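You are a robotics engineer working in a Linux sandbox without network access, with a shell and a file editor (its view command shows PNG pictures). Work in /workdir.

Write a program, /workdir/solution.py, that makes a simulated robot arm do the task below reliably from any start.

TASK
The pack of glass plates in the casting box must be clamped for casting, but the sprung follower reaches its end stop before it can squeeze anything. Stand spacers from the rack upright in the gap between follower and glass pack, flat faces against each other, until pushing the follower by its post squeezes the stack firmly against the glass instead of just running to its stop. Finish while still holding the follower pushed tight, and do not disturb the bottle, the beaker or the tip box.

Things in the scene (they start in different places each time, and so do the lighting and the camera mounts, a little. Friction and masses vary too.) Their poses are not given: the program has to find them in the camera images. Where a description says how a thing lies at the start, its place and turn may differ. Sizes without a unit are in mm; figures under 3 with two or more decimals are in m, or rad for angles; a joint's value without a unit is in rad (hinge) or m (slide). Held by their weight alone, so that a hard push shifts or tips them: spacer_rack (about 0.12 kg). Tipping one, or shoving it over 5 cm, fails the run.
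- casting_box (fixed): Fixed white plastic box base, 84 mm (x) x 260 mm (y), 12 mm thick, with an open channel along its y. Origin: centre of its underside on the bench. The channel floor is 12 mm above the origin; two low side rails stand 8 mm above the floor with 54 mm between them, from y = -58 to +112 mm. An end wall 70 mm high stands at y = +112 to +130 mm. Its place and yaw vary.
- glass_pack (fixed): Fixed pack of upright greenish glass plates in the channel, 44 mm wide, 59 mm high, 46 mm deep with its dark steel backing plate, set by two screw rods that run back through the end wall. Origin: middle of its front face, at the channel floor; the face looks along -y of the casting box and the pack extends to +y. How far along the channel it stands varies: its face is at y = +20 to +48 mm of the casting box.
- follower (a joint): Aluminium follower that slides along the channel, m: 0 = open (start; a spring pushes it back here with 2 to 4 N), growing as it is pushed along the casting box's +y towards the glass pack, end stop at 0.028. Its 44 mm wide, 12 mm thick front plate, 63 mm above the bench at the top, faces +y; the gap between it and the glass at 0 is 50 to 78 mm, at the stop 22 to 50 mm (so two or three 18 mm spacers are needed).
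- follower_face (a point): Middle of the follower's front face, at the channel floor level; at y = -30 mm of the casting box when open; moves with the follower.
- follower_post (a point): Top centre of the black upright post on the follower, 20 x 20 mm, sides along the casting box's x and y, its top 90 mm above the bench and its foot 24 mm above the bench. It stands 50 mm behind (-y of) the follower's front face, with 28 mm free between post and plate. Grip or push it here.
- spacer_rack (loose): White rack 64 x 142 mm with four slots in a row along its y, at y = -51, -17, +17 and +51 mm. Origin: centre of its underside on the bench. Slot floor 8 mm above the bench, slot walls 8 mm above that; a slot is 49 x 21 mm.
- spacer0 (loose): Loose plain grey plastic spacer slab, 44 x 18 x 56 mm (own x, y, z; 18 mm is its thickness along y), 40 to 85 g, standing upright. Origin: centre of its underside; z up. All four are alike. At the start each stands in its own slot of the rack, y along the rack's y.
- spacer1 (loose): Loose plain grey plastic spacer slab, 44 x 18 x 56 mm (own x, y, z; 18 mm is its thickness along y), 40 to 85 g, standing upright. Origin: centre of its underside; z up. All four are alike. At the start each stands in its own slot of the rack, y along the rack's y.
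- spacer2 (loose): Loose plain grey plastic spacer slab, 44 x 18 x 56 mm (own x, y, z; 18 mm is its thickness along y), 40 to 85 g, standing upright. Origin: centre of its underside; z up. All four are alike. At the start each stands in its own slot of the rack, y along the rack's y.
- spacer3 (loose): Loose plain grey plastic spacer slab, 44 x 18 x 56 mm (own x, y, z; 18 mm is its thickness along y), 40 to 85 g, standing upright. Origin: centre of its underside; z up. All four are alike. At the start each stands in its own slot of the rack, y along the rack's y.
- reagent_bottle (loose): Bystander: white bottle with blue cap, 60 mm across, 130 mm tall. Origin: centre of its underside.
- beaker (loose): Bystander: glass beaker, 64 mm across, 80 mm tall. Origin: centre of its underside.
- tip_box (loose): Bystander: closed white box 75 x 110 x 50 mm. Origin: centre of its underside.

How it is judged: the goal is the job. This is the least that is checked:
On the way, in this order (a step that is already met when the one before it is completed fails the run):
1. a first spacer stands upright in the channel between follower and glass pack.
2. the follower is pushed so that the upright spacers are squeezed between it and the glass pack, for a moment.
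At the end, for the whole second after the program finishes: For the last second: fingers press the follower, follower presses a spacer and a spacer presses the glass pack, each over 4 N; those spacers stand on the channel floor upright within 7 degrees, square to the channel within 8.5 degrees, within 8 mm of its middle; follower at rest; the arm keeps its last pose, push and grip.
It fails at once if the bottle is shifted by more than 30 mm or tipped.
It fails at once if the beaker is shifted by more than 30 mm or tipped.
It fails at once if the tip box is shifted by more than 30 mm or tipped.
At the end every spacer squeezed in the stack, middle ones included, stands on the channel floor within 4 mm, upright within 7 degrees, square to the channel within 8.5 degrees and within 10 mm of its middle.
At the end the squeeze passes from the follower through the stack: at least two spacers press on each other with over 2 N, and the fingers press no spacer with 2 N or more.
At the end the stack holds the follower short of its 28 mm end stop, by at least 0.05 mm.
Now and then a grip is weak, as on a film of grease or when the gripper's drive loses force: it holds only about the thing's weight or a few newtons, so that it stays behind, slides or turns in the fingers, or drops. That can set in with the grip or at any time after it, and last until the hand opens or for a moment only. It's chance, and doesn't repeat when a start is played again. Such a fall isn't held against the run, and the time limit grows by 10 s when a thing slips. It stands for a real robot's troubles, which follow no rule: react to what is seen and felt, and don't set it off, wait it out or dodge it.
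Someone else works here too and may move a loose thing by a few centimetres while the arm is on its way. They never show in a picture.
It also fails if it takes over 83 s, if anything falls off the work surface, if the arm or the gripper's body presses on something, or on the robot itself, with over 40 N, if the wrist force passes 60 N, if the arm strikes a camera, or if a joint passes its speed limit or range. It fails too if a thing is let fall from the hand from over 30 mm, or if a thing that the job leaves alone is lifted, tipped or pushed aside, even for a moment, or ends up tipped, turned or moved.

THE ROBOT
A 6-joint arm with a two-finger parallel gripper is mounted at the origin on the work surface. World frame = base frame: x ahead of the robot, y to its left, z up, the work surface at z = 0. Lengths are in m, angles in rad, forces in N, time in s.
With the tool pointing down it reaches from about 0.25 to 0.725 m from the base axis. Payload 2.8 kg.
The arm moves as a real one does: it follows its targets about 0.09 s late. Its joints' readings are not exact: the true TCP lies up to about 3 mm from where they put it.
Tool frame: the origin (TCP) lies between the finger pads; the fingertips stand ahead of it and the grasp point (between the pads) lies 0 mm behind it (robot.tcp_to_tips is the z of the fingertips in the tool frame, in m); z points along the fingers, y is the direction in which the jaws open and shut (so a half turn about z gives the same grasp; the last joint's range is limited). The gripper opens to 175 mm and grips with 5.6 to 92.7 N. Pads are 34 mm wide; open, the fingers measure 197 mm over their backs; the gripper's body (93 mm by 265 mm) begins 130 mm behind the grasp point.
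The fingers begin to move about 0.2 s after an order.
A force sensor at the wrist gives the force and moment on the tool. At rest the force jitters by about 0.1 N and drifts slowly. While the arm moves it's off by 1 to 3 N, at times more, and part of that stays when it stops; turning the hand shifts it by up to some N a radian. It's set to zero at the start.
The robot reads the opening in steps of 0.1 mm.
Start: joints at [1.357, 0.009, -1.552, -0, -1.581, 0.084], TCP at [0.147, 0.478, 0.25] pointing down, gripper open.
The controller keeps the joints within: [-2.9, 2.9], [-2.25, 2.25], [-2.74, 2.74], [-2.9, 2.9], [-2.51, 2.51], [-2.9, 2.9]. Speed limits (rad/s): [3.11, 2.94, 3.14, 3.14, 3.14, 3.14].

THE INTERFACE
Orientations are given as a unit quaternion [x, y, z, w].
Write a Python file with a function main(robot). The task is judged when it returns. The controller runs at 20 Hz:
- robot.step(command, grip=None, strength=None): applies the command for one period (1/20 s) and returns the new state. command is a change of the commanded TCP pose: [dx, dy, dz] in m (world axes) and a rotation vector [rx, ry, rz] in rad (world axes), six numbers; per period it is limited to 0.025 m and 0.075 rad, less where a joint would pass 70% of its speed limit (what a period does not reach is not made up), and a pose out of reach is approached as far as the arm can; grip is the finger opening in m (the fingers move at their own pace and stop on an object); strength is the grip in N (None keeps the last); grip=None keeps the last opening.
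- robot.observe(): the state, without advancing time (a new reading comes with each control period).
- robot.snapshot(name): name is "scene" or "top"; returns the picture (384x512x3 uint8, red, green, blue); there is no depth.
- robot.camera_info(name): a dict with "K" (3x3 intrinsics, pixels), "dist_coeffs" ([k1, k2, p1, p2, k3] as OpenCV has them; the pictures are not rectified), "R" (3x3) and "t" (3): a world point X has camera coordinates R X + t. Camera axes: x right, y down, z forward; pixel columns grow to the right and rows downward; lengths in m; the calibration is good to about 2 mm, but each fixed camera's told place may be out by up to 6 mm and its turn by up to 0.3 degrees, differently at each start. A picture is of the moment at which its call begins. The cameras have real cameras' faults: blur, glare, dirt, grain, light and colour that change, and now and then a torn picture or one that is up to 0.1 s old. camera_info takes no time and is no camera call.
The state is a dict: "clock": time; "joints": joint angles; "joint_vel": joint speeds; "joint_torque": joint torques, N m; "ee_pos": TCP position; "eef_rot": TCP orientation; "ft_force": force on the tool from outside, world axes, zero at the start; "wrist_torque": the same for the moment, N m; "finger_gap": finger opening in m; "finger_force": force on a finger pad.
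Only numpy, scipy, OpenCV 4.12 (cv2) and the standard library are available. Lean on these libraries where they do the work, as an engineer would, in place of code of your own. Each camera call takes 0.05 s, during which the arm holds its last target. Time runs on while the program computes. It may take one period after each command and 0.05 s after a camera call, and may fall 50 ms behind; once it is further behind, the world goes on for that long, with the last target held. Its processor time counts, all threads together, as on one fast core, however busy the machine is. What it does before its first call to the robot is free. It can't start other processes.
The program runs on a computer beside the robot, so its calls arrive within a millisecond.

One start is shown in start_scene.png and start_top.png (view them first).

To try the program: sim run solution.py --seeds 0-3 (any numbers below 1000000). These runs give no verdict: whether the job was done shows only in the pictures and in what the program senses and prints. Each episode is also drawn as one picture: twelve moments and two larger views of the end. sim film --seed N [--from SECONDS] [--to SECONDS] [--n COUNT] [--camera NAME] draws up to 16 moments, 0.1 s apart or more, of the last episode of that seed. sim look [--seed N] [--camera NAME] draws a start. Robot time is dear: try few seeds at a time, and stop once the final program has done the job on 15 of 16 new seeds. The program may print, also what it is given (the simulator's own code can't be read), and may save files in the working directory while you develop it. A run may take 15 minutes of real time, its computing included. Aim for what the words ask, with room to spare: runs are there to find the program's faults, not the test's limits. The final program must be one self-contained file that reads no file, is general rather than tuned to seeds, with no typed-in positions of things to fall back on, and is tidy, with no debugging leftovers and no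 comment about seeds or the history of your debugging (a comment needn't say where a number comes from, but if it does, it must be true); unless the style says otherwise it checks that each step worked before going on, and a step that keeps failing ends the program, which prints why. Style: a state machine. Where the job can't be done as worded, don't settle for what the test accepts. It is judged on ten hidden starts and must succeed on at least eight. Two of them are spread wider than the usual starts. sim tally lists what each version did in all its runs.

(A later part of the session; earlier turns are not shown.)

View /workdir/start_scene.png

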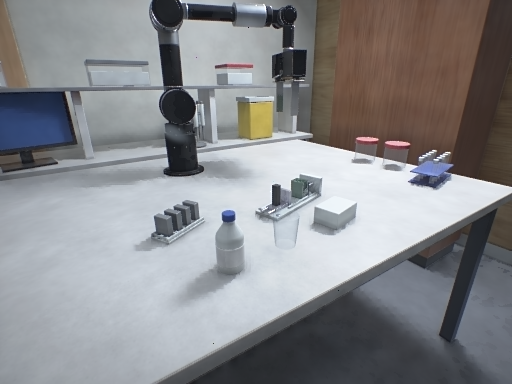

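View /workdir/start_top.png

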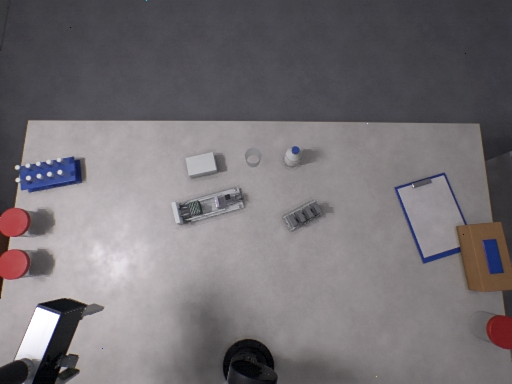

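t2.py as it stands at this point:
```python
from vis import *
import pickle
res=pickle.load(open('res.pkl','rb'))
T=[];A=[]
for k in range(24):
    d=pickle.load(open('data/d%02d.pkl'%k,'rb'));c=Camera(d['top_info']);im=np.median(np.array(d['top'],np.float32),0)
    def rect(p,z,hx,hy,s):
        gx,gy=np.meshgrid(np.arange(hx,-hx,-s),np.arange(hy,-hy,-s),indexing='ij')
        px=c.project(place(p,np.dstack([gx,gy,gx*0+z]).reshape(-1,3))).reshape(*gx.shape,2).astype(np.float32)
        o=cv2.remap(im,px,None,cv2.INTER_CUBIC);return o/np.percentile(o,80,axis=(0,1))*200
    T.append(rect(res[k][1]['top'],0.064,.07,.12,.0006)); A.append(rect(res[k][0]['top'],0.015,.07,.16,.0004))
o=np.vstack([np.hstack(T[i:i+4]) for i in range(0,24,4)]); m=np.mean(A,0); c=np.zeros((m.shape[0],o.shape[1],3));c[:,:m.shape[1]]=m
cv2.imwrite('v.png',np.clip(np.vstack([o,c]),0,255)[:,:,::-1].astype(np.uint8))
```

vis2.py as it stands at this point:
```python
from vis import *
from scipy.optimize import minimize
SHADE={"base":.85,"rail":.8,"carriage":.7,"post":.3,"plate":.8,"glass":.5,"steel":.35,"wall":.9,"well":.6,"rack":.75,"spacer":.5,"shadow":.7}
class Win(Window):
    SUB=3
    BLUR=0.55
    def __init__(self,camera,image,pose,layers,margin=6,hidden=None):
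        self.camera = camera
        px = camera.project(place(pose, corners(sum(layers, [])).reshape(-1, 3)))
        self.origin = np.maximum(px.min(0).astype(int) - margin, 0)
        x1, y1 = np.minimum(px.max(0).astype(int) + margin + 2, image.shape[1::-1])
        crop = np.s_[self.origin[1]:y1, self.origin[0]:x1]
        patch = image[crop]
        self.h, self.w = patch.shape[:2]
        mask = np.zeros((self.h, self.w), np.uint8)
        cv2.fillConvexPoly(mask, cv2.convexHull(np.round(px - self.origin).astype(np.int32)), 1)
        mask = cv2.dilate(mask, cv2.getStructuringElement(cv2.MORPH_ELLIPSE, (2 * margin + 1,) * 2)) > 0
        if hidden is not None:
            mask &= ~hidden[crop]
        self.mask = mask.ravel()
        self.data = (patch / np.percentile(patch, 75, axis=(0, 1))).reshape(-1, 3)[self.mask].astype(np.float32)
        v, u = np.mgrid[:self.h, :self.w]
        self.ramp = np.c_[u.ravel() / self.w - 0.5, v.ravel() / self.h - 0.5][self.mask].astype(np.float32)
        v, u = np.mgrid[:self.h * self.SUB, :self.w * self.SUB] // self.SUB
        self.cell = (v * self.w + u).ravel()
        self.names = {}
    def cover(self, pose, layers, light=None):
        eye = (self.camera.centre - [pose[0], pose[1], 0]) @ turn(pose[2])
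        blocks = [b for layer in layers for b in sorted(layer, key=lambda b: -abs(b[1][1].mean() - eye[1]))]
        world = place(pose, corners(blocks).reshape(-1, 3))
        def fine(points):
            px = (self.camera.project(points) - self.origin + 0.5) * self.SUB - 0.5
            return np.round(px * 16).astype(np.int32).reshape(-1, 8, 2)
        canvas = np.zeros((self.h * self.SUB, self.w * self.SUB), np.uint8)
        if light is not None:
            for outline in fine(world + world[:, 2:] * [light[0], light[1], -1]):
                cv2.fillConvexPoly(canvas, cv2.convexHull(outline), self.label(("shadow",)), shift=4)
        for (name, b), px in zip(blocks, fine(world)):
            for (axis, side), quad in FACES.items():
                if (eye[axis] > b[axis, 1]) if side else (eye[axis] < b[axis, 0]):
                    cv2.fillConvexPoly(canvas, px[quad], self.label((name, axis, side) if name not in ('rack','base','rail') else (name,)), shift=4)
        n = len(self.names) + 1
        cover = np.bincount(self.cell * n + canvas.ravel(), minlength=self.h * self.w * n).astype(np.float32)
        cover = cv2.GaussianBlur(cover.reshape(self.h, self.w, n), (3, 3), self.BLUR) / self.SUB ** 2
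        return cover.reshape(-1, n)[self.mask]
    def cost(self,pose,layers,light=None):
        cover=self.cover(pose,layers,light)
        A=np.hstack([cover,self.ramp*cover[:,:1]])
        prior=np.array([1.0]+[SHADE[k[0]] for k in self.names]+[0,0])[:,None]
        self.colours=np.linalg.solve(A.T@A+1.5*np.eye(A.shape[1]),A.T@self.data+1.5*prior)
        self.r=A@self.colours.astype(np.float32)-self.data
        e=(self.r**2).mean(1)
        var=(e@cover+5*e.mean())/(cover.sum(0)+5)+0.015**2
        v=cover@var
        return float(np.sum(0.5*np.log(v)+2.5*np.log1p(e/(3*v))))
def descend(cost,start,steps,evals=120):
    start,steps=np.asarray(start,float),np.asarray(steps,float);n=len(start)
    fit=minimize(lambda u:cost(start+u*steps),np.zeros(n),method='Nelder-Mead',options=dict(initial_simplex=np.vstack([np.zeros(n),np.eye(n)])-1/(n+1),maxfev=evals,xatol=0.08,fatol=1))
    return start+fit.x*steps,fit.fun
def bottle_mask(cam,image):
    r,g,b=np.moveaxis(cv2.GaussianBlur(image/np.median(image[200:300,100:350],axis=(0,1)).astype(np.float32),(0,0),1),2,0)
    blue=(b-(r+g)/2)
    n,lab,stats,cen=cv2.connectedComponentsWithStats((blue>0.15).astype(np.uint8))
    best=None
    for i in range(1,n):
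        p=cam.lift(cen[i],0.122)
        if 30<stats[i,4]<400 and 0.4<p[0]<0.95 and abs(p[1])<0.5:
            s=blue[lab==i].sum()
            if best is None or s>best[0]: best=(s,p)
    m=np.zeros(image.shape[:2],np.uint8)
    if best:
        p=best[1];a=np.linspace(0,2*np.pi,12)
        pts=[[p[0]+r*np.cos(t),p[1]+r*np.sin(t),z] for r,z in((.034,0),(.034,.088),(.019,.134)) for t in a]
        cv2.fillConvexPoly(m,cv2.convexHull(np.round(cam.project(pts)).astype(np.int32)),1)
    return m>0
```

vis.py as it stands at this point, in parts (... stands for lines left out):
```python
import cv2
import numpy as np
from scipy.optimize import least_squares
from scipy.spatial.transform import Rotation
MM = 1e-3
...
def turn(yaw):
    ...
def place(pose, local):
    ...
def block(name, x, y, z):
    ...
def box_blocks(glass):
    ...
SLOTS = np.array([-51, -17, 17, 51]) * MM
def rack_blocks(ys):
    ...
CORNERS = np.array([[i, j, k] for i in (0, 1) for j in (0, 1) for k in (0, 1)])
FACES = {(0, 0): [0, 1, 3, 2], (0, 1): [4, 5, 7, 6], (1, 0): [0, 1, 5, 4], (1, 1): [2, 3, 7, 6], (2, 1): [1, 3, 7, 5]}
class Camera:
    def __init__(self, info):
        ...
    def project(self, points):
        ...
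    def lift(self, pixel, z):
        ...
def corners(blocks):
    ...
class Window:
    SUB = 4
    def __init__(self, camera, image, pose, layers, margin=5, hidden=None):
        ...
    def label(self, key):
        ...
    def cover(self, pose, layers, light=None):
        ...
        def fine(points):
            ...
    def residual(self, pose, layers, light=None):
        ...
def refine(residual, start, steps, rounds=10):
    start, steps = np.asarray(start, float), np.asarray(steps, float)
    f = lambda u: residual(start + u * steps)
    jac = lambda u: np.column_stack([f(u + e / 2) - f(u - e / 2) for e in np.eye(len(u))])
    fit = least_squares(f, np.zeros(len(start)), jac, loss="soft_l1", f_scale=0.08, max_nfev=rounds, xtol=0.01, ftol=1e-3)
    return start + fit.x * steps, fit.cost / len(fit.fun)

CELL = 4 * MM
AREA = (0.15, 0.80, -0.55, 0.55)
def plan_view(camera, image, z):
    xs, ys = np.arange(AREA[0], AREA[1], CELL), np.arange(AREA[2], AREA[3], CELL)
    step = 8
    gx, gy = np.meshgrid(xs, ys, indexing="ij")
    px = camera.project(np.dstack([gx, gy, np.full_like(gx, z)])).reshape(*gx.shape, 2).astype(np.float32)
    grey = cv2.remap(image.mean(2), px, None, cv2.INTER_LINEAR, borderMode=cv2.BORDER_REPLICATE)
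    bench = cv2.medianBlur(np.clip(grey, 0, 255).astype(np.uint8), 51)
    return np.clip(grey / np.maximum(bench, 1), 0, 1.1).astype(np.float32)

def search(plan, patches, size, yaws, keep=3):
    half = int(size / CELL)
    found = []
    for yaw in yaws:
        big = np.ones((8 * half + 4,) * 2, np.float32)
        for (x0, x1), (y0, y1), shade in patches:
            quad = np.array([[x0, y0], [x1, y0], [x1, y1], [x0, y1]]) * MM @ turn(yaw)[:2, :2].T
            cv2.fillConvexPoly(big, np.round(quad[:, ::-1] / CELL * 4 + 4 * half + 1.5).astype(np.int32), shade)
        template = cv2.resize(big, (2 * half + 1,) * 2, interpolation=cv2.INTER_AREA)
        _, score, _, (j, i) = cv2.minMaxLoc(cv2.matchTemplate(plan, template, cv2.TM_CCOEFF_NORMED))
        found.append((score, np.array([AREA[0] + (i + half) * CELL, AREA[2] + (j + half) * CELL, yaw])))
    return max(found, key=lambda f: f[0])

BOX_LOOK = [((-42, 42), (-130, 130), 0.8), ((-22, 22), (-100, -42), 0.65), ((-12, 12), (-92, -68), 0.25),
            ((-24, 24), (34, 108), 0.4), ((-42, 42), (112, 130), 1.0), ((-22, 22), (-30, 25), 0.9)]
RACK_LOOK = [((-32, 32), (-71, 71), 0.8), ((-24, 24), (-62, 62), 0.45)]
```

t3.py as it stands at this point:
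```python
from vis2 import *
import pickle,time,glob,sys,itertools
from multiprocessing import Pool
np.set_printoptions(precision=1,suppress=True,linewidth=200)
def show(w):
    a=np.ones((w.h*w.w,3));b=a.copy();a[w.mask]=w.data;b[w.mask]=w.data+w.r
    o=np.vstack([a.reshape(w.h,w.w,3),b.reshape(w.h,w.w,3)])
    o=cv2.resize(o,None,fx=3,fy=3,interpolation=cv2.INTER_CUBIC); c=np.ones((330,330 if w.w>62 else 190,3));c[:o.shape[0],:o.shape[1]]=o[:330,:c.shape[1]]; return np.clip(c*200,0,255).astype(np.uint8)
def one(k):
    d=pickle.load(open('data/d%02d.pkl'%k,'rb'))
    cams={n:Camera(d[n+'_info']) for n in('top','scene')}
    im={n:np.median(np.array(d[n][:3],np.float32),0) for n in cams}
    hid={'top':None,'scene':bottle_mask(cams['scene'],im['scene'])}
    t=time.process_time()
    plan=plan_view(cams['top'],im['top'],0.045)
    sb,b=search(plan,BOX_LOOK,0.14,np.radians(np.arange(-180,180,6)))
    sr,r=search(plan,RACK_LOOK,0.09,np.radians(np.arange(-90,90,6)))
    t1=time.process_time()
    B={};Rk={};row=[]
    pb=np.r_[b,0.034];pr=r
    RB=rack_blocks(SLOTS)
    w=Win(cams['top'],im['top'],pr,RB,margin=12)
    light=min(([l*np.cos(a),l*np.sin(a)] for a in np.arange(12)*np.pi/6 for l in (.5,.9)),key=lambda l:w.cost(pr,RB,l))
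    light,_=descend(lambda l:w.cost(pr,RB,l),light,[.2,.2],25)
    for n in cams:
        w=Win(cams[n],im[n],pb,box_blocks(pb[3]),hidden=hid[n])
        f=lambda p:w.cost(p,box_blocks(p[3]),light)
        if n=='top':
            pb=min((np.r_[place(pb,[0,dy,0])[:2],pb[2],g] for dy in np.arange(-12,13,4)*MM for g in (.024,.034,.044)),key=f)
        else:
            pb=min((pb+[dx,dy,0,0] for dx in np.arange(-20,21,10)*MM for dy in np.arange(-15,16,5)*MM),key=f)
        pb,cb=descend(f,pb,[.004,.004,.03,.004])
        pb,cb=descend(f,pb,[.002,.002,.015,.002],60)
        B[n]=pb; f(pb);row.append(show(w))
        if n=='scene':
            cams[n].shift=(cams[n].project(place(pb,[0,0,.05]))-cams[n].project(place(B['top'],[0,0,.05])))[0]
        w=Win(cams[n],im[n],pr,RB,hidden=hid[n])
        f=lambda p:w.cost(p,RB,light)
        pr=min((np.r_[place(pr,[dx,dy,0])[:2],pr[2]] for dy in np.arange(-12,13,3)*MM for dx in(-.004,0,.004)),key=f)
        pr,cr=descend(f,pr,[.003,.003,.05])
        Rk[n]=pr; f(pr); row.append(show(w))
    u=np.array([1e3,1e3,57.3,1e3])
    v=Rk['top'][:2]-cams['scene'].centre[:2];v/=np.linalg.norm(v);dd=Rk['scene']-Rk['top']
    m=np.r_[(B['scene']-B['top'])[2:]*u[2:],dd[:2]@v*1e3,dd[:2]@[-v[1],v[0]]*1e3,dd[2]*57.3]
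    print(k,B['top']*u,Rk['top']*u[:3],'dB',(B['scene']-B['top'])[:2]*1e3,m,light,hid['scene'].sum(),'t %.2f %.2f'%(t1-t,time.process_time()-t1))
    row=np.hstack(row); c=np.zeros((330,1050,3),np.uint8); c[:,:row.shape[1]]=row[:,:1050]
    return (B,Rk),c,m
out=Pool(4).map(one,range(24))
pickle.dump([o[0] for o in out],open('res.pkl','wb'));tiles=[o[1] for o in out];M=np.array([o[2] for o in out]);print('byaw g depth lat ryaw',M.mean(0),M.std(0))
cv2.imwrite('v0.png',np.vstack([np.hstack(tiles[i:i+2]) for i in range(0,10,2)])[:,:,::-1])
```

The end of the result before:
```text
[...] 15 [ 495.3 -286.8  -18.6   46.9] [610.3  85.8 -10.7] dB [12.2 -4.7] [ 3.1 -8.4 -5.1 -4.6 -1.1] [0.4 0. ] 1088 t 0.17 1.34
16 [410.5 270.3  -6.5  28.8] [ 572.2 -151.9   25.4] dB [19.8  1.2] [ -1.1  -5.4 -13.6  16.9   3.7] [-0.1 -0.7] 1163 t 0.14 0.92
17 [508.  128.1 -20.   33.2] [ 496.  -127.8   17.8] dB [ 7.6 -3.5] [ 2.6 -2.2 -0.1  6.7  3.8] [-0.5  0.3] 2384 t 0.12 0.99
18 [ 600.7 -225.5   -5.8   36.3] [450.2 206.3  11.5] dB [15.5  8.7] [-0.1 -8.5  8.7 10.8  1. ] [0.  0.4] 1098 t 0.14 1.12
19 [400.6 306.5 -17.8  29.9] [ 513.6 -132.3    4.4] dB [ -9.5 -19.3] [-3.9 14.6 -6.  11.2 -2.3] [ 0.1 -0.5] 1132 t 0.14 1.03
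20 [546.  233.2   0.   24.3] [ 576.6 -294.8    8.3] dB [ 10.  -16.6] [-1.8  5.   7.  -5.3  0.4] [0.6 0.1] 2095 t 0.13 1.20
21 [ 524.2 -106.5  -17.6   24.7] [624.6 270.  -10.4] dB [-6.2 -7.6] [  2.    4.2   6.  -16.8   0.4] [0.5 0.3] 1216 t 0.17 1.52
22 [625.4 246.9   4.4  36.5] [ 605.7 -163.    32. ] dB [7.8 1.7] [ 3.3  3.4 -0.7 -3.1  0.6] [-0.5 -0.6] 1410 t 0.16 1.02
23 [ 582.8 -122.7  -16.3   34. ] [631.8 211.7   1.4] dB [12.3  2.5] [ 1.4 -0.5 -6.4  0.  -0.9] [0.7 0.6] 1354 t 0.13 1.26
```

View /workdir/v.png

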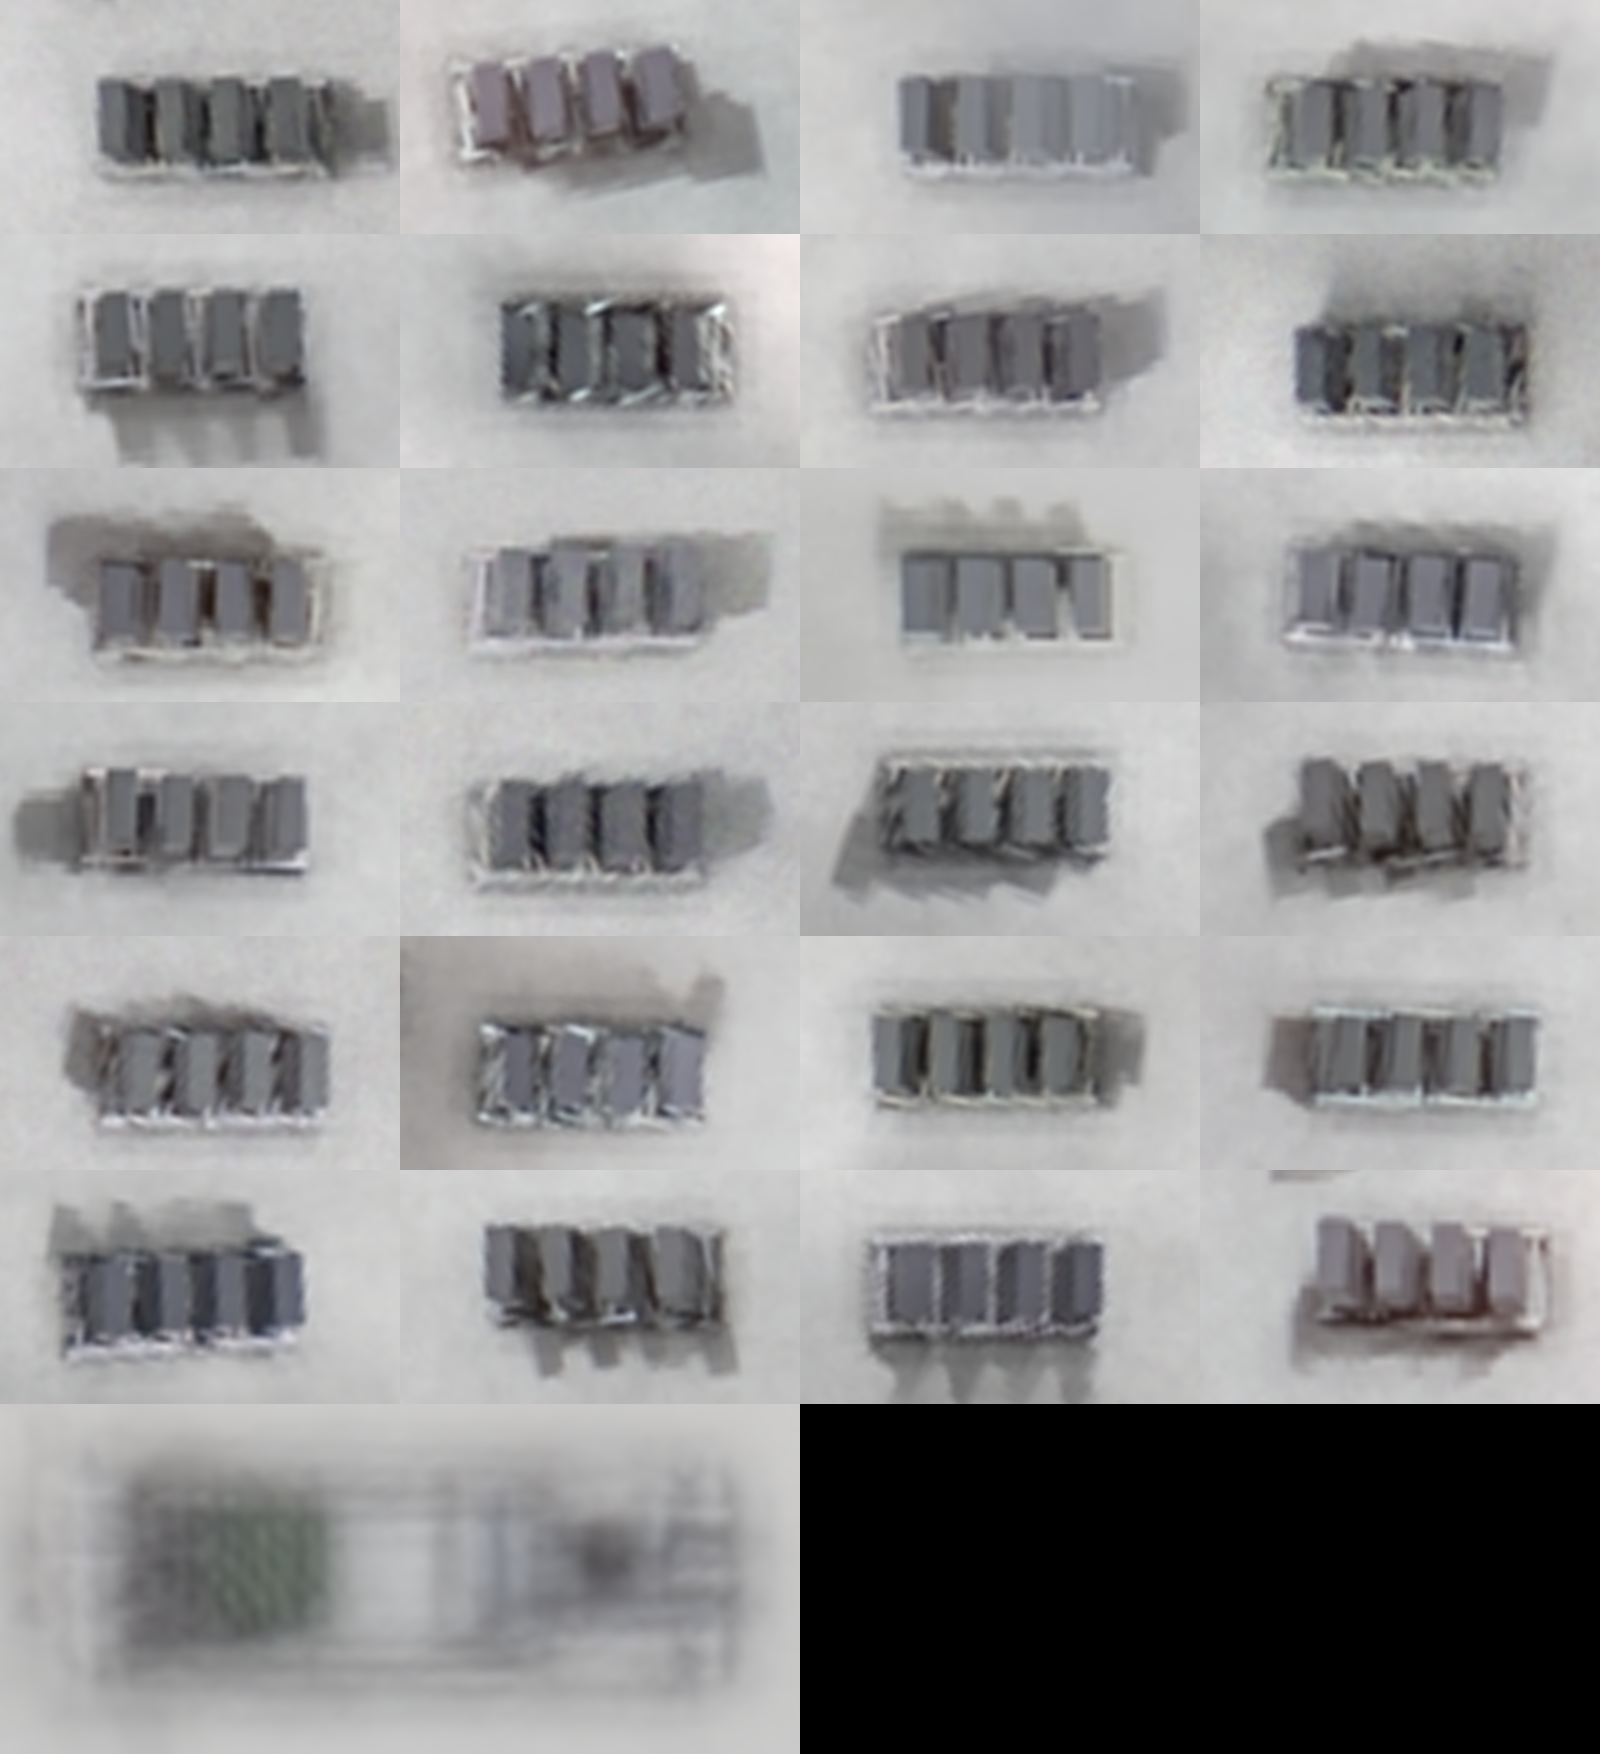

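```bash
cd /workdir; cat > t4.py <<'E'
from vis import *
import pickle,sys
res=pickle.load(open('res.pkl','rb'))
rows=[]
for k in map(int,sys.argv[1:]):
    d=pickle.load(open('data/d%02d.pkl'%k,'rb'));row=[]
    for n in('top','scene'):
        c=Camera(d[n+'_info']);im=np.median(np.array(d[n],np.float32),0);p=res[k][0][n]
        o=c.project(place(p,[0,0,.04]))[0].astype(int)-[62,26];Z=8
        cr=im[o[1]:o[1]+52,o[0]:o[0]+124];cr=np.clip(cr/np.percentile(cr,80,axis=(0,1))*210,0,255).astype(np.uint8)
        cr=cv2.resize(cr,None,fx=Z,fy=Z,interpolation=cv2.INTER_CUBIC)
        for cs in corners(sum(box_blocks(p[3]),[])):
            px=((c.project(place(p,cs))-o+.5)*Z).astype(np.int32); cv2.polylines(cr,[px[[1,3,7,5]]],True,(255,0,0),1)
        row.append(cr)
    rows.append(np.hstack(row))
cv2.imwrite('v.png',np.vstack(rows)[:,:,::-1])
E
python3 t4.py 1 2 9 11 18
```

View /workdir/v.png

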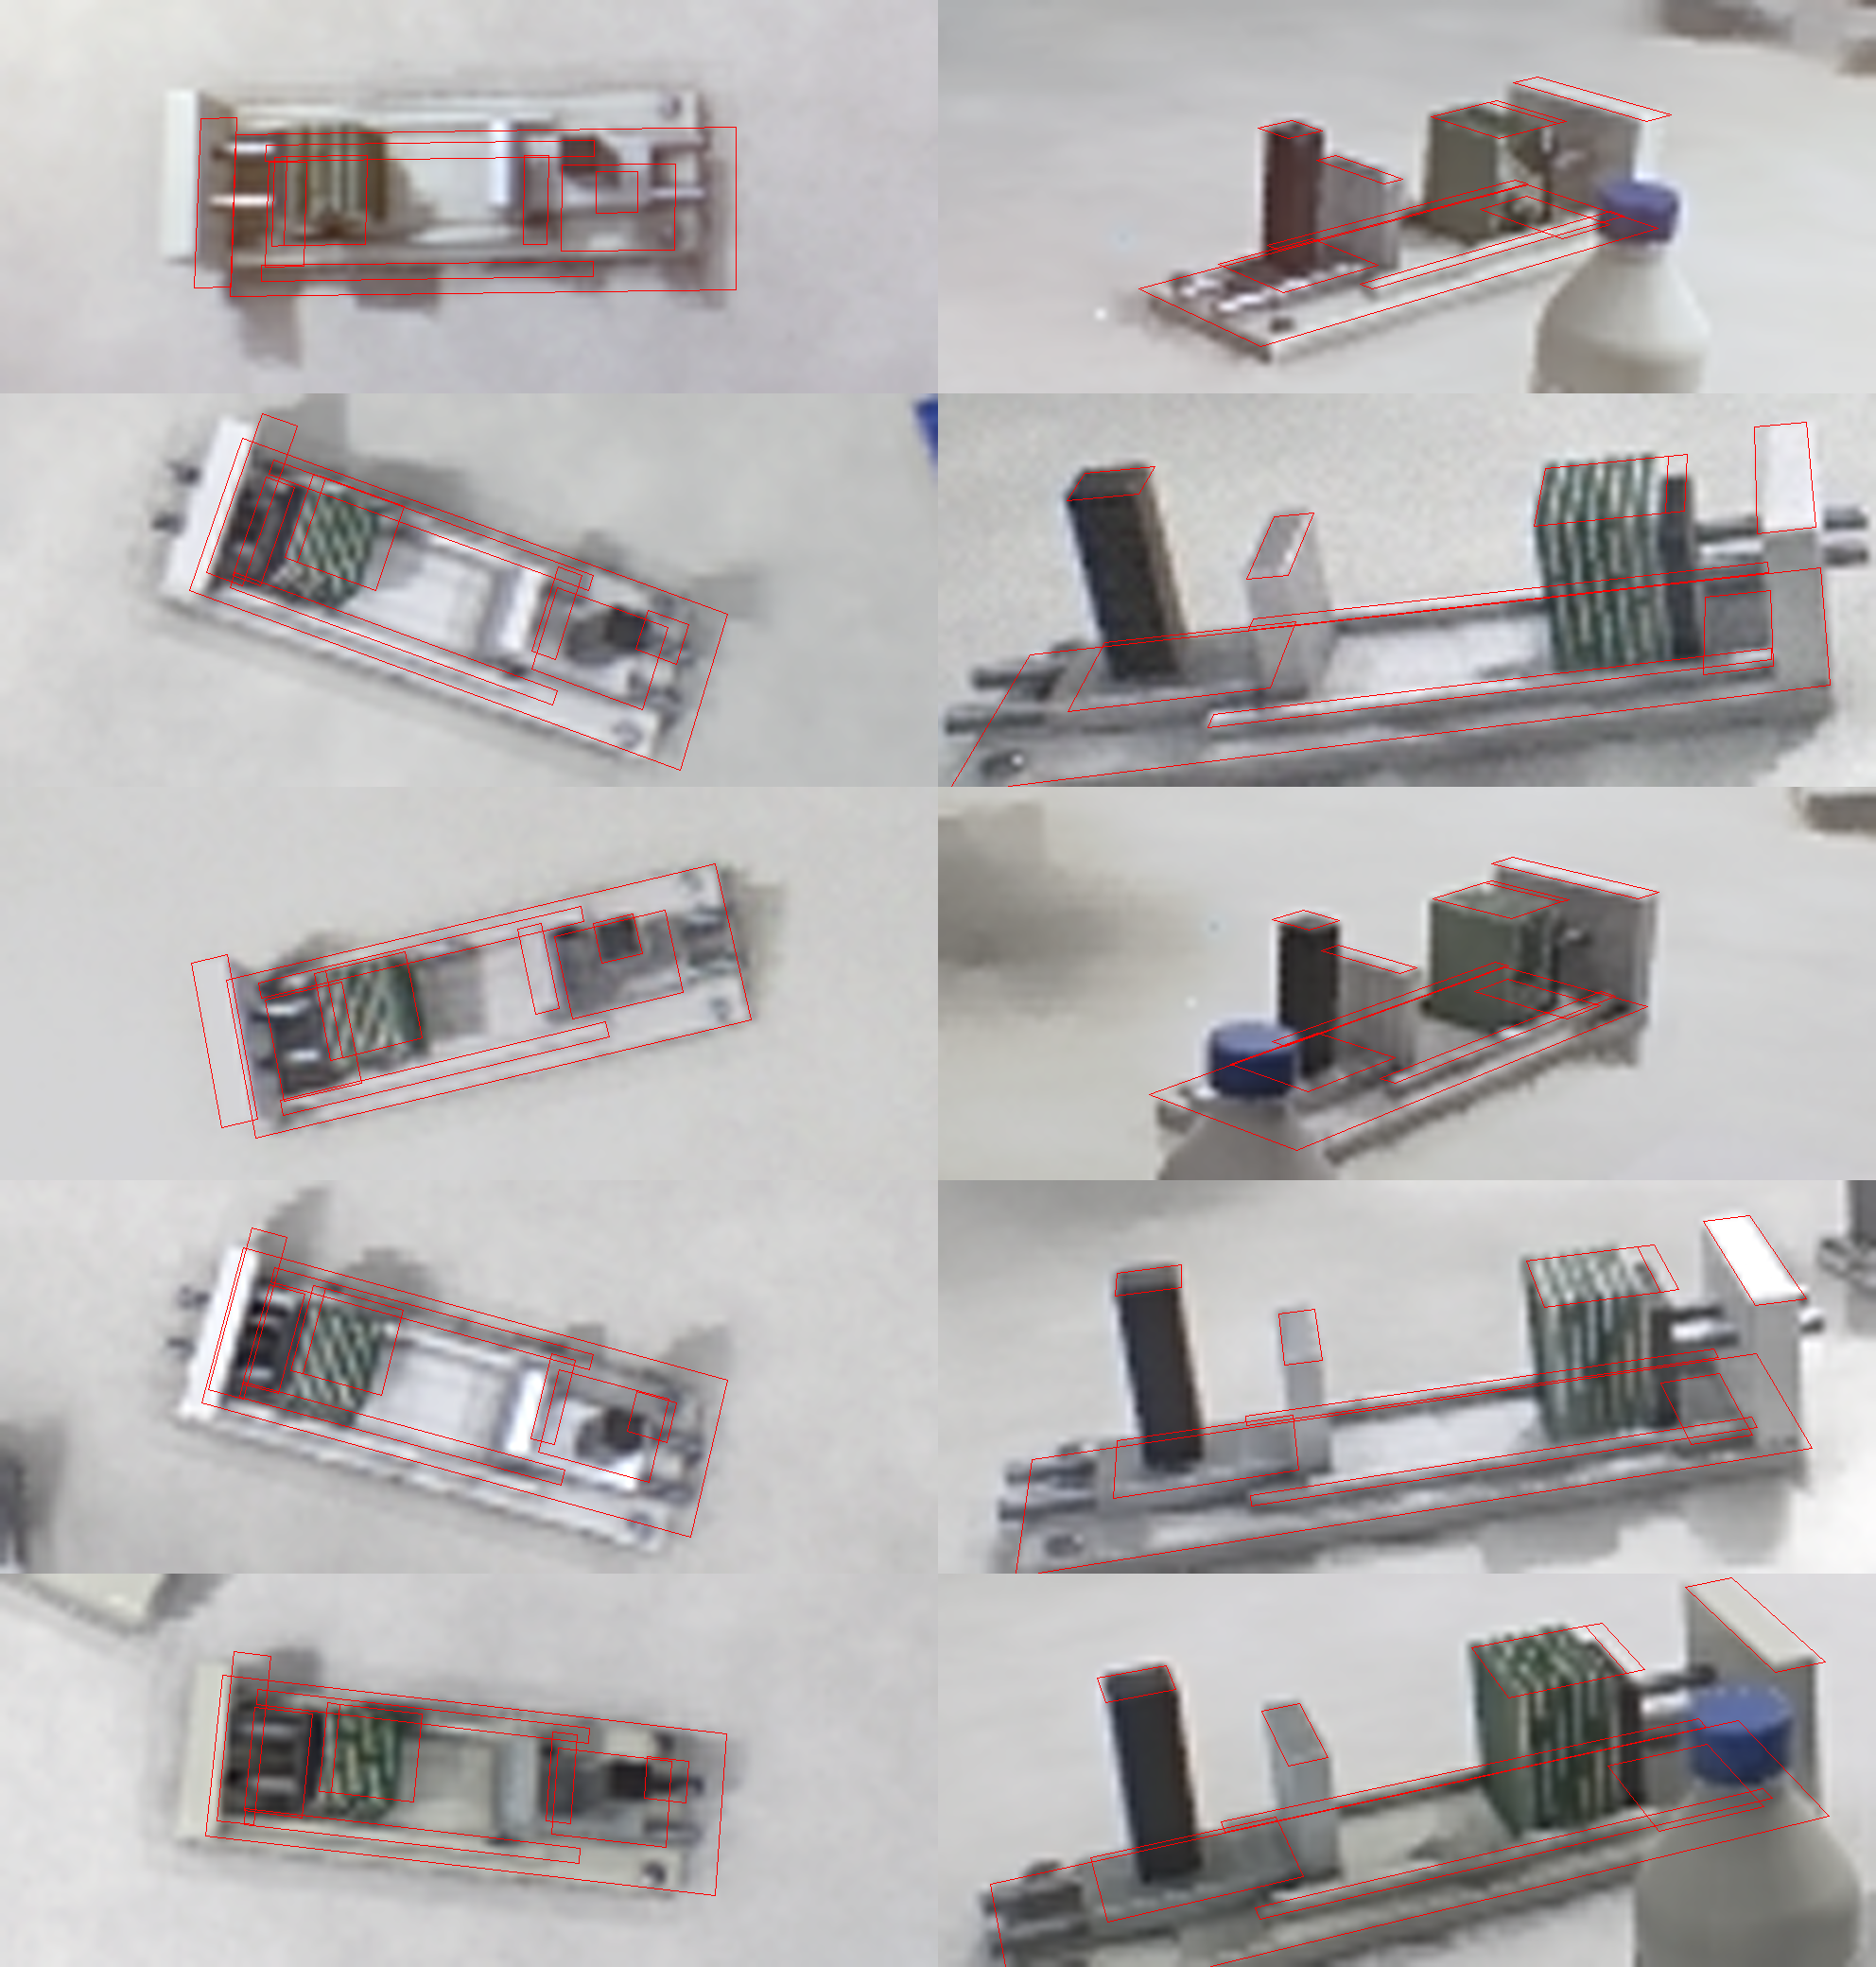

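```bash
cd /workdir; cat > vis.py <<'E'
import cv2
import numpy as np
from scipy.optimize import minimize

MM = 1e-3
cv2.setNumThreads(1)

def turn(yaw):
    c, s = np.cos(yaw), np.sin(yaw)
    return np.array([[c, -s, 0.0], [s, c, 0.0], [0.0, 0.0, 1.0]])

def place(pose, local):
    return np.asarray(local) @ turn(pose[2]).T + [pose[0], pose[1], 0.0]

CORNERS = np.array([[i, j, k] for i in (0, 1) for j in (0, 1) for k in (0, 1)])
FACES = {(0, 0): [0, 1, 3, 2], (0, 1): [4, 5, 7, 6], (1, 0): [0, 1, 5, 4], (1, 1): [2, 3, 7, 6], (2, 1): [1, 3, 7, 5]}

def block(name, x, y, z):
    return name, (np.array([x, y, z], float) * MM)[[0, 1, 2], CORNERS]

def box_model(glass):
    g = glass / MM
    return [[block("base", (-42, 42), (-130, 130), (0, 12))],
            [block("well", (-27, 27), (g + 40, 112), (12, 12)), block("floor", (-27, 27), (-30, g), (12, 12)),
             block("guides", (-18, 18), (-132, -100), (12, 20))],
            [block("rail", (-35, -27), (-58, 112), (12, 20)), block("rail", (27, 35), (-58, 112), (12, 20)),
             block("carriage", (-22, 22), (-100, -42), (12, 24))],
            [block("post", (-10, 10), (-90, -70), (24, 90)), block("plate", (-22, 22), (-42, -30), (12, 63)),
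             block("glass", (-22, 22), (g, g + 40), (12, 71)), block("steel", (-22, 22), (g + 40, g + 46), (12, 64)),
             block("wall", (-42, 42), (112, 130), (12, 70))]]

SLOTS = np.array([-51, -17, 17, 51]) * MM
def rack_model(ys):
    return [[block("rack", (-32, 32), (-71, 71), (0, 14))], [block("slots", (-24, 24), (-61, 61), (14, 14))],
            [block("spacer", (-22, 22), (y / MM - 9, y / MM + 9), (14, 64)) for y in ys]]

# shade of top, shade of sides, firmness in pixels, one surface
SHADES = {"bench": (1, 1, 1), "shadow": (.75, .75, 3), "base": (.85, .75, 3), "well": (.45, .45, 3), "floor": (.9, .9, 3), "guides": (.65, .6, 3),
          "rail": (.85, .7, 10), "carriage": (.7, .7, 3), "post": (.3, .3, 20), "plate": (.95, .75, 3), "glass": (.55, .45, 10),
          "steel": (.3, .3, 20), "wall": (1.05, .7, 10), "rack": (.78, .72, 5), "slots": (.55, .55, 3), "spacer": (.55, .45, 3)}

class Camera:
    def __init__(self, info):
        self.K, self.dist = np.array(info["K"]), np.array(info["dist_coeffs"])
        self.R, self.t = np.array(info["R"]), np.array(info["t"])
        self.centre = -self.R.T @ self.t
        self.shift = np.zeros(2)
    def project(self, points):
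        points = np.asarray(points, float).reshape(-1, 3)
        return cv2.projectPoints(points, cv2.Rodrigues(self.R)[0], self.t, self.K, self.dist)[0][:, 0] + self.shift
    def lift(self, pixel, z):
        ray = cv2.undistortPoints((np.asarray(pixel, float) - self.shift).reshape(1, 1, 2), self.K, self.dist)[0, 0]
        ray = self.R.T @ np.r_[ray, 1.0]
        return self.centre + ray * (z - self.centre[2]) / ray[2]

class Window:
    SUB = 3
    def __init__(self, camera, image, pose, model, margin=5, hidden=None):
        self.camera = camera
        px = camera.project(place(pose, np.vstack([b for layer in model for _, b in layer])))
        self.origin = np.maximum(px.min(0).astype(int) - margin, 0)
        x1, y1 = np.minimum(px.max(0).astype(int) + margin + 2, image.shape[1::-1])
        crop = np.s_[self.origin[1]:y1, self.origin[0]:x1]
        self.h, self.w = image[crop].shape[:2]
        mask = np.zeros((self.h, self.w), np.uint8)
        cv2.fillConvexPoly(mask, cv2.convexHull(np.round(px - self.origin).astype(np.int32)), 1)
        mask = cv2.dilate(mask, cv2.getStructuringElement(cv2.MORPH_ELLIPSE, (2 * margin + 1,) * 2)) > 0
        self.seen = np.ones_like(mask) if hidden is None else ~hidden[crop]
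        self.patch = (image[crop] / np.percentile(image[crop], 70, axis=(0, 1))).astype(np.float32)
        self.mask = np.flatnonzero(mask & self.seen)
        self.data = self.patch.reshape(-1, 3)[self.mask]
        v, u = np.mgrid[:self.h, :self.w]
        self.ramp = np.c_[u.ravel() / self.w - 0.5, v.ravel() / self.h - 0.5][self.mask].astype(np.float32)
        v, u = np.mgrid[:self.h * self.SUB, :self.w * self.SUB] // self.SUB
        self.cell = (v * self.w + u).ravel()
    def draw(self, pose, model, light=None):
        eye = (self.camera.centre - [pose[0], pose[1], 0]) @ turn(pose[2])
        blocks = [b for layer in model for b in sorted(layer, key=lambda b: -abs(b[1][0, 1] + b[1][7, 1] - 2 * eye[1]))]
        world = place(pose, np.vstack([b for _, b in blocks]))
        def outlines(points):
            px = (self.camera.project(points) - self.origin + 0.5) * self.SUB - 0.5
            return np.round(px * 16).astype(np.int32).reshape(-1, 8, 2)
        canvas = np.zeros((self.h * self.SUB, self.w * self.SUB), np.uint8)
        labels = {("bench", 2): 0, ("shadow", 2): 1}
        if light is not None:
            for outline in outlines(world + world[:, 2:] * [light[0], light[1], -1]):
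                cv2.fillConvexPoly(canvas, cv2.convexHull(outline), 1, shift=4)
        for (name, b), px in zip(blocks, outlines(world)):
            for (axis, side), quad in FACES.items():
                if (axis == 2 or b[7, 2] > b[0, 2]) and (eye[axis] > b[7, axis] if side else eye[axis] < b[0, axis]):
                    cv2.fillConvexPoly(canvas, px[quad], labels.setdefault((name, axis), len(labels)), shift=4)
        self.labels = labels
        shade = np.array([SHADES[name][axis != 2] for name, axis in labels], np.float32)
        firmness = np.array([SHADES[name][2] for name, _ in labels], np.float32)
        return canvas, shade, firmness
    def slide(self, pose, model, light, reach):
        canvas, shade, _ = self.draw(pose, model, light)
        look = cv2.resize(shade[canvas], (self.w, self.h), interpolation=cv2.INTER_AREA)[reach:-reach, reach:-reach]
        grey = self.patch.mean(2)
        grey[~self.seen] = 0.85
        _, score, _, at = cv2.minMaxLoc(cv2.matchTemplate(grey, look, cv2.TM_CCOEFF_NORMED))
        moved = self.camera.lift(self.camera.project([pose[0], pose[1], 0.05])[0] + at - reach, 0.05)
        return score, np.r_[moved[:2], pose[2:]]
    def cost(self, pose, model, light=None):
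        canvas, shade, firmness = self.draw(pose, model, light)
        n = len(shade)
        cover = np.bincount(self.cell * n + canvas.ravel(), minlength=self.h * self.w * n).astype(np.float32)
        cover = cv2.GaussianBlur(cover.reshape(self.h, self.w, n), (3, 3), 0.6).reshape(-1, n)[self.mask] / self.SUB ** 2
        A = np.hstack([cover, self.ramp * cover[:, :1]])
        shade, firmness = np.r_[shade, 0, 0][:, None], np.r_[firmness, 1, 1]
        self.colours = np.linalg.solve(A.T @ A + np.diag(firmness), A.T @ self.data + firmness[:, None] * shade)
        self.r = A @ self.colours.astype(np.float32) - self.data
        error = (self.r ** 2).mean(1)
        self.area = cover.sum(0)
        spread = cover @ ((error @ cover + 5 * error.mean()) / (self.area + 5) + FLOOR ** 2)
        odd = firmness @ ((self.colours - shade).mean(1) ** 2) / (2 * 0.15 ** 2)
        return float(np.sum(0.5 * np.log(spread) + 2.5 * np.log1p(error / (3 * spread))) + ODD*odd)
import os
FLOOR=float(os.environ.get('FLOOR',0.03));ODD=float(os.environ.get('ODD',1))

def descend(cost, start, steps, evals=100):
    start, steps = np.asarray(start, float), np.asarray(steps, float)
    n = len(start)
    simplex = np.vstack([np.zeros(n), np.eye(n)]) - 1 / (n + 1)
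    fit = minimize(lambda u: cost(start + u * steps), np.zeros(n), method="Nelder-Mead",
                   options=dict(initial_simplex=simplex, maxfev=evals, xatol=0.08, fatol=1))
    return start + fit.x * steps
E
python3 - <<'E'
s=open('/workdir/vis2.py').read()
b=s[s.index('def bottle_mask'):]
open('/workdir/vis.py','a').write(b+'''
CELL = 4 * MM
AREA = (0.15, 0.80, -0.55, 0.55)
def plan_view(camera, image, z):
    gx, gy = np.meshgrid(np.arange(AREA[0], AREA[1], CELL), np.arange(AREA[2], AREA[3], CELL), indexing="ij")
    px = camera.project(np.dstack([gx, gy, np.full_like(gx, z)])).reshape(*gx.shape, 2).astype(np.float32)
    grey = cv2.remap(image.mean(2), px, None, cv2.INTER_LINEAR, borderMode=cv2.BORDER_REPLICATE)
    bench = cv2.medianBlur(np.clip(grey, 0, 255).astype(np.uint8), 51)
    return np.clip(grey / np.maximum(bench, 1), 0, 1.1).astype(np.float32)

def search(plan, patches, size, yaws, keep=3):
    half = int(size / CELL)
    found = []
    for yaw in yaws:
        big = np.ones((8 * half + 4,) * 2, np.float32)
        for (x0, x1), (y0, y1), shade in patches:
            quad = np.array([[x0, y0], [x1, y0], [x1, y1], [x0, y1]]) * MM @ turn(yaw)[:2, :2].T
            cv2.fillConvexPoly(big, np.round(quad[:, ::-1] / CELL * 4 + 4 * half + 1.5).astype(np.int32), shade)
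        template = cv2.resize(big, (2 * half + 1,) * 2, interpolation=cv2.INTER_AREA)
        _, score, _, (j, i) = cv2.minMaxLoc(cv2.matchTemplate(plan, template, cv2.TM_CCOEFF_NORMED))
        found.append((score, np.array([AREA[0] + (i + half) * CELL, AREA[2] + (j + half) * CELL, yaw])))
    return max(found, key=lambda f: f[0])

BOX_LOOK = [((-42, 42), (-130, 130), 0.8), ((-22, 22), (-100, -42), 0.65), ((-12, 12), (-92, -68), 0.25),
            ((-24, 24), (34, 108), 0.4), ((-42, 42), (112, 130), 1.0), ((-22, 22), (-30, 25), 0.9)]
RACK_LOOK = [((-32, 32), (-71, 71), 0.8), ((-24, 24), (-62, 62), 0.45)]
''')
s=open('/workdir/t3.py').read()
a=s.index("    RB=rack_blocks");b=s.index("    u=np.array")
s=s[:a]+'''    RB=rack_model(SLOTS);col={}
    w=Window(cams['top'],im['top'],pr,RB,margin=18)
    _,pr=w.slide(pr,RB,None,4)
    light=min(([l*np.cos(a),l*np.sin(a)] for a in np.arange(12)*np.pi/6 for l in (.6,1.)),key=lambda l:w.cost(pr,RB,l))
    light=descend(lambda l:w.cost(pr,RB,l),light,[.2,.2],25)
    def rec(w,n):
        for l,i in w.labels.items():
            if w.area[i]>8: col[(n,)+l]=w.colours[i].mean()
    for n in ('scene','top'):
        w=Window(cams[n],im[n],pb,box_model(pb[3]),margin=12,hidden=hid[n])
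        opts=[np.r_[b[:2],b[2]+a,g] for a in np.radians([-4,0,4]) for g in (.022,.03,.038,.046)] if n=='scene' else [np.r_[b[:2],pb[2]+a,pb[3]] for a in np.radians([-2,0,2])]
        sc,pb=max((w.slide(p,box_model(p[3]),light,8) for p in opts),key=lambda s:s[0])
        w=Window(cams[n],im[n],pb,box_model(pb[3]),hidden=hid[n])
        f=lambda p:w.cost(p,box_model(p[3]),light)
        pb=descend(f,pb,[.004,.003,.03,.003])
        B[n]=pb; f(pb);row.append(show(w));rec(w,n)
    cams['scene'].shift=(cams['scene'].project(place(B['scene'],[0,0,.05]))-cams['scene'].project(place(B['top'],[0,0,.05])))[0]
    for n in cams:
        w=Window(cams[n],im[n],pr,RB,margin=10,hidden=hid[n])
        sc,pr=max((w.slide(pr+[0,0,a],RB,light,5) for a in np.radians([-8,-4,0,4,8] if n=='top' else [0])),key=lambda s:s[0])
        w=Window(cams[n],im[n],pr,RB,hidden=hid[n])
        f=lambda p:w.cost(p,RB,light)
        pr=min((np.r_[place(pr,[0,dy,0])[:2],pr[2]+a] for dy in np.arange(-9,10,3)*MM for a in(-.06,0,.06)),key=f)
        pr=descend(f,pr,[.003,.003,.05])
        Rk[n]=pr; f(pr); row.append(show(w));rec(w,n)
'''+s[b:]
s=s.replace('from vis2','from vis').replace('return (B,Rk),c,m','return (B,Rk),c,m,col')+'''
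if len(sys.argv)>1:
  for key in sorted({k for o in out for k in o[3]}):
    v=[o[3][key] for o in out if key in o[3]];print('z',key,len(v),'%.2f %.2f'%(np.mean(v),np.std(v)))
'''
open('/workdir/t3.py','w').write(s)
E
OMP_NUM_THREADS=1 python3 t3.py 1| sort -n; sed -i 's/for cs in corners(sum(box_blocks(p\[3\]),\[\]))/for _,cs in sum(box_model(p[3]),[])/' t4.py; python3 t2.py
```

```text
0 [ 464.3 -197.7  -16.5   33.1] [615.5 206.8 -11.9] dB [-1.9 -0.1] [1.4 2.6 3.4 3.9 3.1] [-0.2 -0.6] 1915 t 0.13 0.78
byaw g depth lat ryaw [ 0.3  1.4 -0.2  1.7  0.8] [1.1 3.4 6.8 9.4 2.6]
z ('scene', 'base', 0) 24 0.64 0.14
z ('scene', 'base', 1) 14 0.74 0.15
z ('scene', 'base', 2) 24 0.89 0.13
z ('scene', 'bench', 2) 24 0.99 0.02
z ('scene', 'carriage', 0) 24 0.59 0.10
z ('scene', 'carriage', 1) 14 0.59 0.08
z ('scene', 'carriage', 2) 24 0.69 0.17
z ('scene', 'floor', 2) 24 0.91 0.10
z ('scene', 'glass', 0) 24 0.49 0.08
z ('scene', 'glass', 1) 20 0.47 0.07
z ('scene', 'glass', 2) 24 0.58 0.07
z ('scene', 'guides', 0) 24 0.60 0.10
z ('scene', 'guides', 1) 12 0.66 0.12
z ('scene', 'guides', 2) 24 0.63 0.12
z ('scene', 'plate', 0) 24 0.68 0.06
z ('scene', 'plate', 1) 23 0.67 0.09
z ('scene', 'plate', 2) 24 0.79 0.14
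z ('scene', 'post', 0) 24 0.32 0.06
z ('scene', 'post', 1) 22 0.46 0.12
z ('scene', 'post', 2) 24 0.38 0.05
z ('scene', 'rack', 0) 24 0.67 0.12
z ('scene', 'rack', 1) 22 0.72 0.12
z ('scene', 'rack', 2) 24 0.81 0.09
z ('scene', 'rail', 0) 24 0.63 0.14
z ('scene', 'rail', 2) 24 0.86 0.10
z ('scene', 'shadow', 2) 21 0.76 0.16
z ('scene', 'slots', 2) 23 0.63 0.14
z ('scene', 'spacer', 0) 24 0.48 0.09
z ('scene', 'spacer', 1) 24 0.47 0.09
z ('scene', 'spacer', 2) 24 0.66 0.08
z ('scene', 'steel', 0) 24 0.34 0.04
z ('scene', 'steel', 1) 3 0.34 0.03
z ('scene', 'steel', 2) 6 0.37 0.03
z ('scene', 'wall', 0) 24 0.77 0.11
z ('scene', 'wall', 1) 24 0.66 0.13
z ('scene', 'wall', 2) 24 1.06 0.06
z ('scene', 'well', 2) 14 0.65 0.12
z ('top', 'base', 0) 19 0.55 0.28
z ('top', 'base', 2) 24 0.83 0.08
z ('top', 'bench', 2) 24 0.98 0.03
z ('top', 'carriage', 0) 3 0.46 0.22
z ('top', 'carriage', 2) 24 0.72 0.15
z ('top', 'floor', 2) 24 0.87 0.09
z ('top', 'glass', 0) 19 0.42 0.07
z ('top', 'glass', 1) 13 0.37 0.05
z ('top', 'glass', 2) 24 0.51 0.05
z ('top', 'guides', 2) 24 0.68 0.11
z ('top', 'plate', 0) 2 0.63 0.02
z ('top', 'plate', 1) 24 0.55 0.08
z ('top', 'plate', 2) 24 0.99 0.20
z ('top', 'post', 0) 16 0.40 0.05
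z ('top', 'post', 1) 21 0.39 0.04
z ('top', 'post', 2) 24 0.36 0.07
z ('top', 'rack', 0) 17 0.70 0.15
z ('top', 'rack', 1) 8 0.68 0.03
z ('top', 'rack', 2) 24 0.71 0.09
z ('top', 'rail', 0) 19 0.65 0.11
z ('top', 'rail', 2) 24 0.75 0.10
z ('top', 'shadow', 2) 24 0.74 0.10
z ('top', 'slots', 2) 24 0.50 0.13
z ('top', 'spacer', 0) 21 0.54 0.10
z ('top', 'spacer', 1) 24 0.48 0.12
z ('top', 'spacer', 2) 24 0.58 0.06
z ('top', 'steel', 1) 9 0.33 0.03
z ('top', 'steel', 2) 24 0.31 0.05
z ('top', 'wall', 0) 11 0.78 0.08
z ('top', 'wall', 1) 23 0.65 0.09
z ('top', 'wall', 2) 24 1.06 0.07
z ('top', 'well', 2) 23 0.49 0.13
1 [536.  279.6   2.7  27.5] [ 514.8 -145.1   -9.7] dB [15.4 -1.8] [-1.2 -2.9  2.1 -8.7 -0.2] [-0.5 -0.6] 1191 t 0.15 0.68
2 [ 566.3 -304.   -19.8   40.3] [530.6 310.7   6.2] dB [-14.2  -2.4] [ 0.8  2.8  3.  -2.9  2.5] [ 0.3 -0.5] 1386 t 0.12 0.77
3 [499.9 202.6  17.9  40.4] [ 540.5 -219.4    8.7] dB [ 11.1 -13.7] [ 0.4 -0.8 -9.   6.4 -1.3] [ 0.6 -0.7] 1165 t 0.21 1.05
4 [502.1 214.6 -12.   28.6] [ 562.9 -118.3    0.3] dB [6.1 4. ] [-0.2  1.7  3.5  0.9 -0.4] [-0.7 -0.3] 1372 t 0.12 0.67
5 [ 478.9 -259.9  -16.9   44.7] [452.1 179.6 -17.3] dB [-4.1 -0.6] [ 0.9  1.7  5.1 -1.7 -2.6] [0.9 0.2] 1167 t 0.15 0.73
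6 [481.5 190.1  -8.6  36.8] [ 488.8 -237.8  -10.1] dB [-3.9 -3. ] [ -1.2   2.9   1.  -15.5  -1.5] [-0.4  0.7] 1064 t 0.12 0.91
7 [ 588.1 -219.1   -4.3   20.9] [466.9 287.8  22.2] dB [2.5 0. ] [-0.1  2.7  4.8  2.3  1.6] [0.8 0. ] 1088 t 0.19 1.25
8 [ 467.6 -183.1   11.9   25.8] [548.4 217.2   2.4] dB [12.4 -3. ] [ -2.3   0.1 -10.7  32.    8.1] [-0.6 -0.6] 1325 t 0.12 0.67
9 [572.3 239.7  10.6  34.1] [ 633.2 -279.2    0.9] dB [-15.    2.3] [ 0.7  3.7  3.3 -0.  -3.1] [-0.4  0.7] 1130 t 0.12 0.73
10 [ 534.4 -237.3  -18.1   30.4] [447.4 209.9   3.1] dB [-2.2  0.9] [-1.5 -0.8 -8.1  6.1  6.9] [0.5 0.4] 1584 t 0.11 0.76
11 [ 555.4 -193.   -13.8   40. ] [495.9  81.1   5.5] dB [0.4 4.5] [ 0.   3.2 13.5 -1.3  0.7] [-0.5  0.5] 1300 t 0.12 0.78
12 [512.4 197.  -13.1  21.6] [ 547.6 -143.2   -0.9] dB [ 17.5 -13.4] [ 0.4  0.1 -5.   2.6 -2.7] [-0.1  0.7] 1199 t 0.19 1.00
13 [541.4 280.1  -9.7  28.4] [ 555.6 -265.4  -22.8] dB [-3.9 -8.6] [-0.1  3.2  1.2 -4.9  0.7] [-0.  -0.8] 1138 t 0.19 1.05
14 [478.3 239.   15.   41.9] [ 463.2 -118.7   22. ] dB [-0.5 -3.2] [  1.4   5.  -12.4  -0.7   1.6] [-0.5  0.3] 1338 t 0.21 0.93
15 [ 501.5 -289.3  -17.6   42.1] [620.9  81.8 -11.8] dB [ 9.8 -2.7] [ 0.6 -3.3  3.9  0.8 -0.6] [-0.2  0.5] 1088 t 0.14 1.26
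16 [411.1 270.3  -6.1  29. ] [ 577.7 -165.3   25.3] dB [14.3  3.1] [ 0.1 -3.4 -6.3  4.3  2.7] [-0.7  0.3] 1163 t 0.12 0.68
17 [506.9 129.2 -19.7  31.4] [ 495.5 -126.9   18.3] dB [ 7.5 -3.2] [ 2.5 -0.8 -0.4  7.7  2.3] [-0.5  0.3] 2384 t 0.19 0.87
18 [ 604.8 -207.8   -7.2   18.2] [448.3 222.6  11.4] dB [ 9.3 -8.6] [ 1.9  9.8  9.9 -6.4  0.2] [-3.9  0.4] 1098 t 0.13 1.00
19 [398.2 285.9 -17.7  50.1] [ 515.7 -135.4    3.9] dB [-6.6  3.3] [-0.4 -4.8 -2.6 23.4 -1.6] [-0.3 -0.7] 1132 t 0.18 0.66
20 [541.8 217.4   0.7  38.4] [ 575.7 -295.8    8.8] dB [ 8.3 -0.6] [-0.  -1.8  4.7  0.4  0.3] [0.5 0.3] 2095 t 0.24 0.85
21 [ 529.1 -107.5  -16.9   19.6] [638.7 276.3 -10.9] dB [-11.4  -5.8] [ 0.9  8.4  4.4 -2.7  2.1] [-0.5 -0.1] 1216 t 0.12 0.74
22 [629.4 247.    5.   35.6] [ 607.2 -162.5   32.2] dB [3.9 2. ] [ 2.3  2.9 -1.4 -3.6  0.5] [-0.6 -0.6] 1410 t 0.28 1.26
23 [ 590.5 -124.1  -15.8   31.3] [632.8 212.1  -0.6] dB [5.4 4.2] [  0.4   1.2 -13.8  -0.7   0.8] [ 0.5 -0. ] 1354 t 0.21 0.84
```

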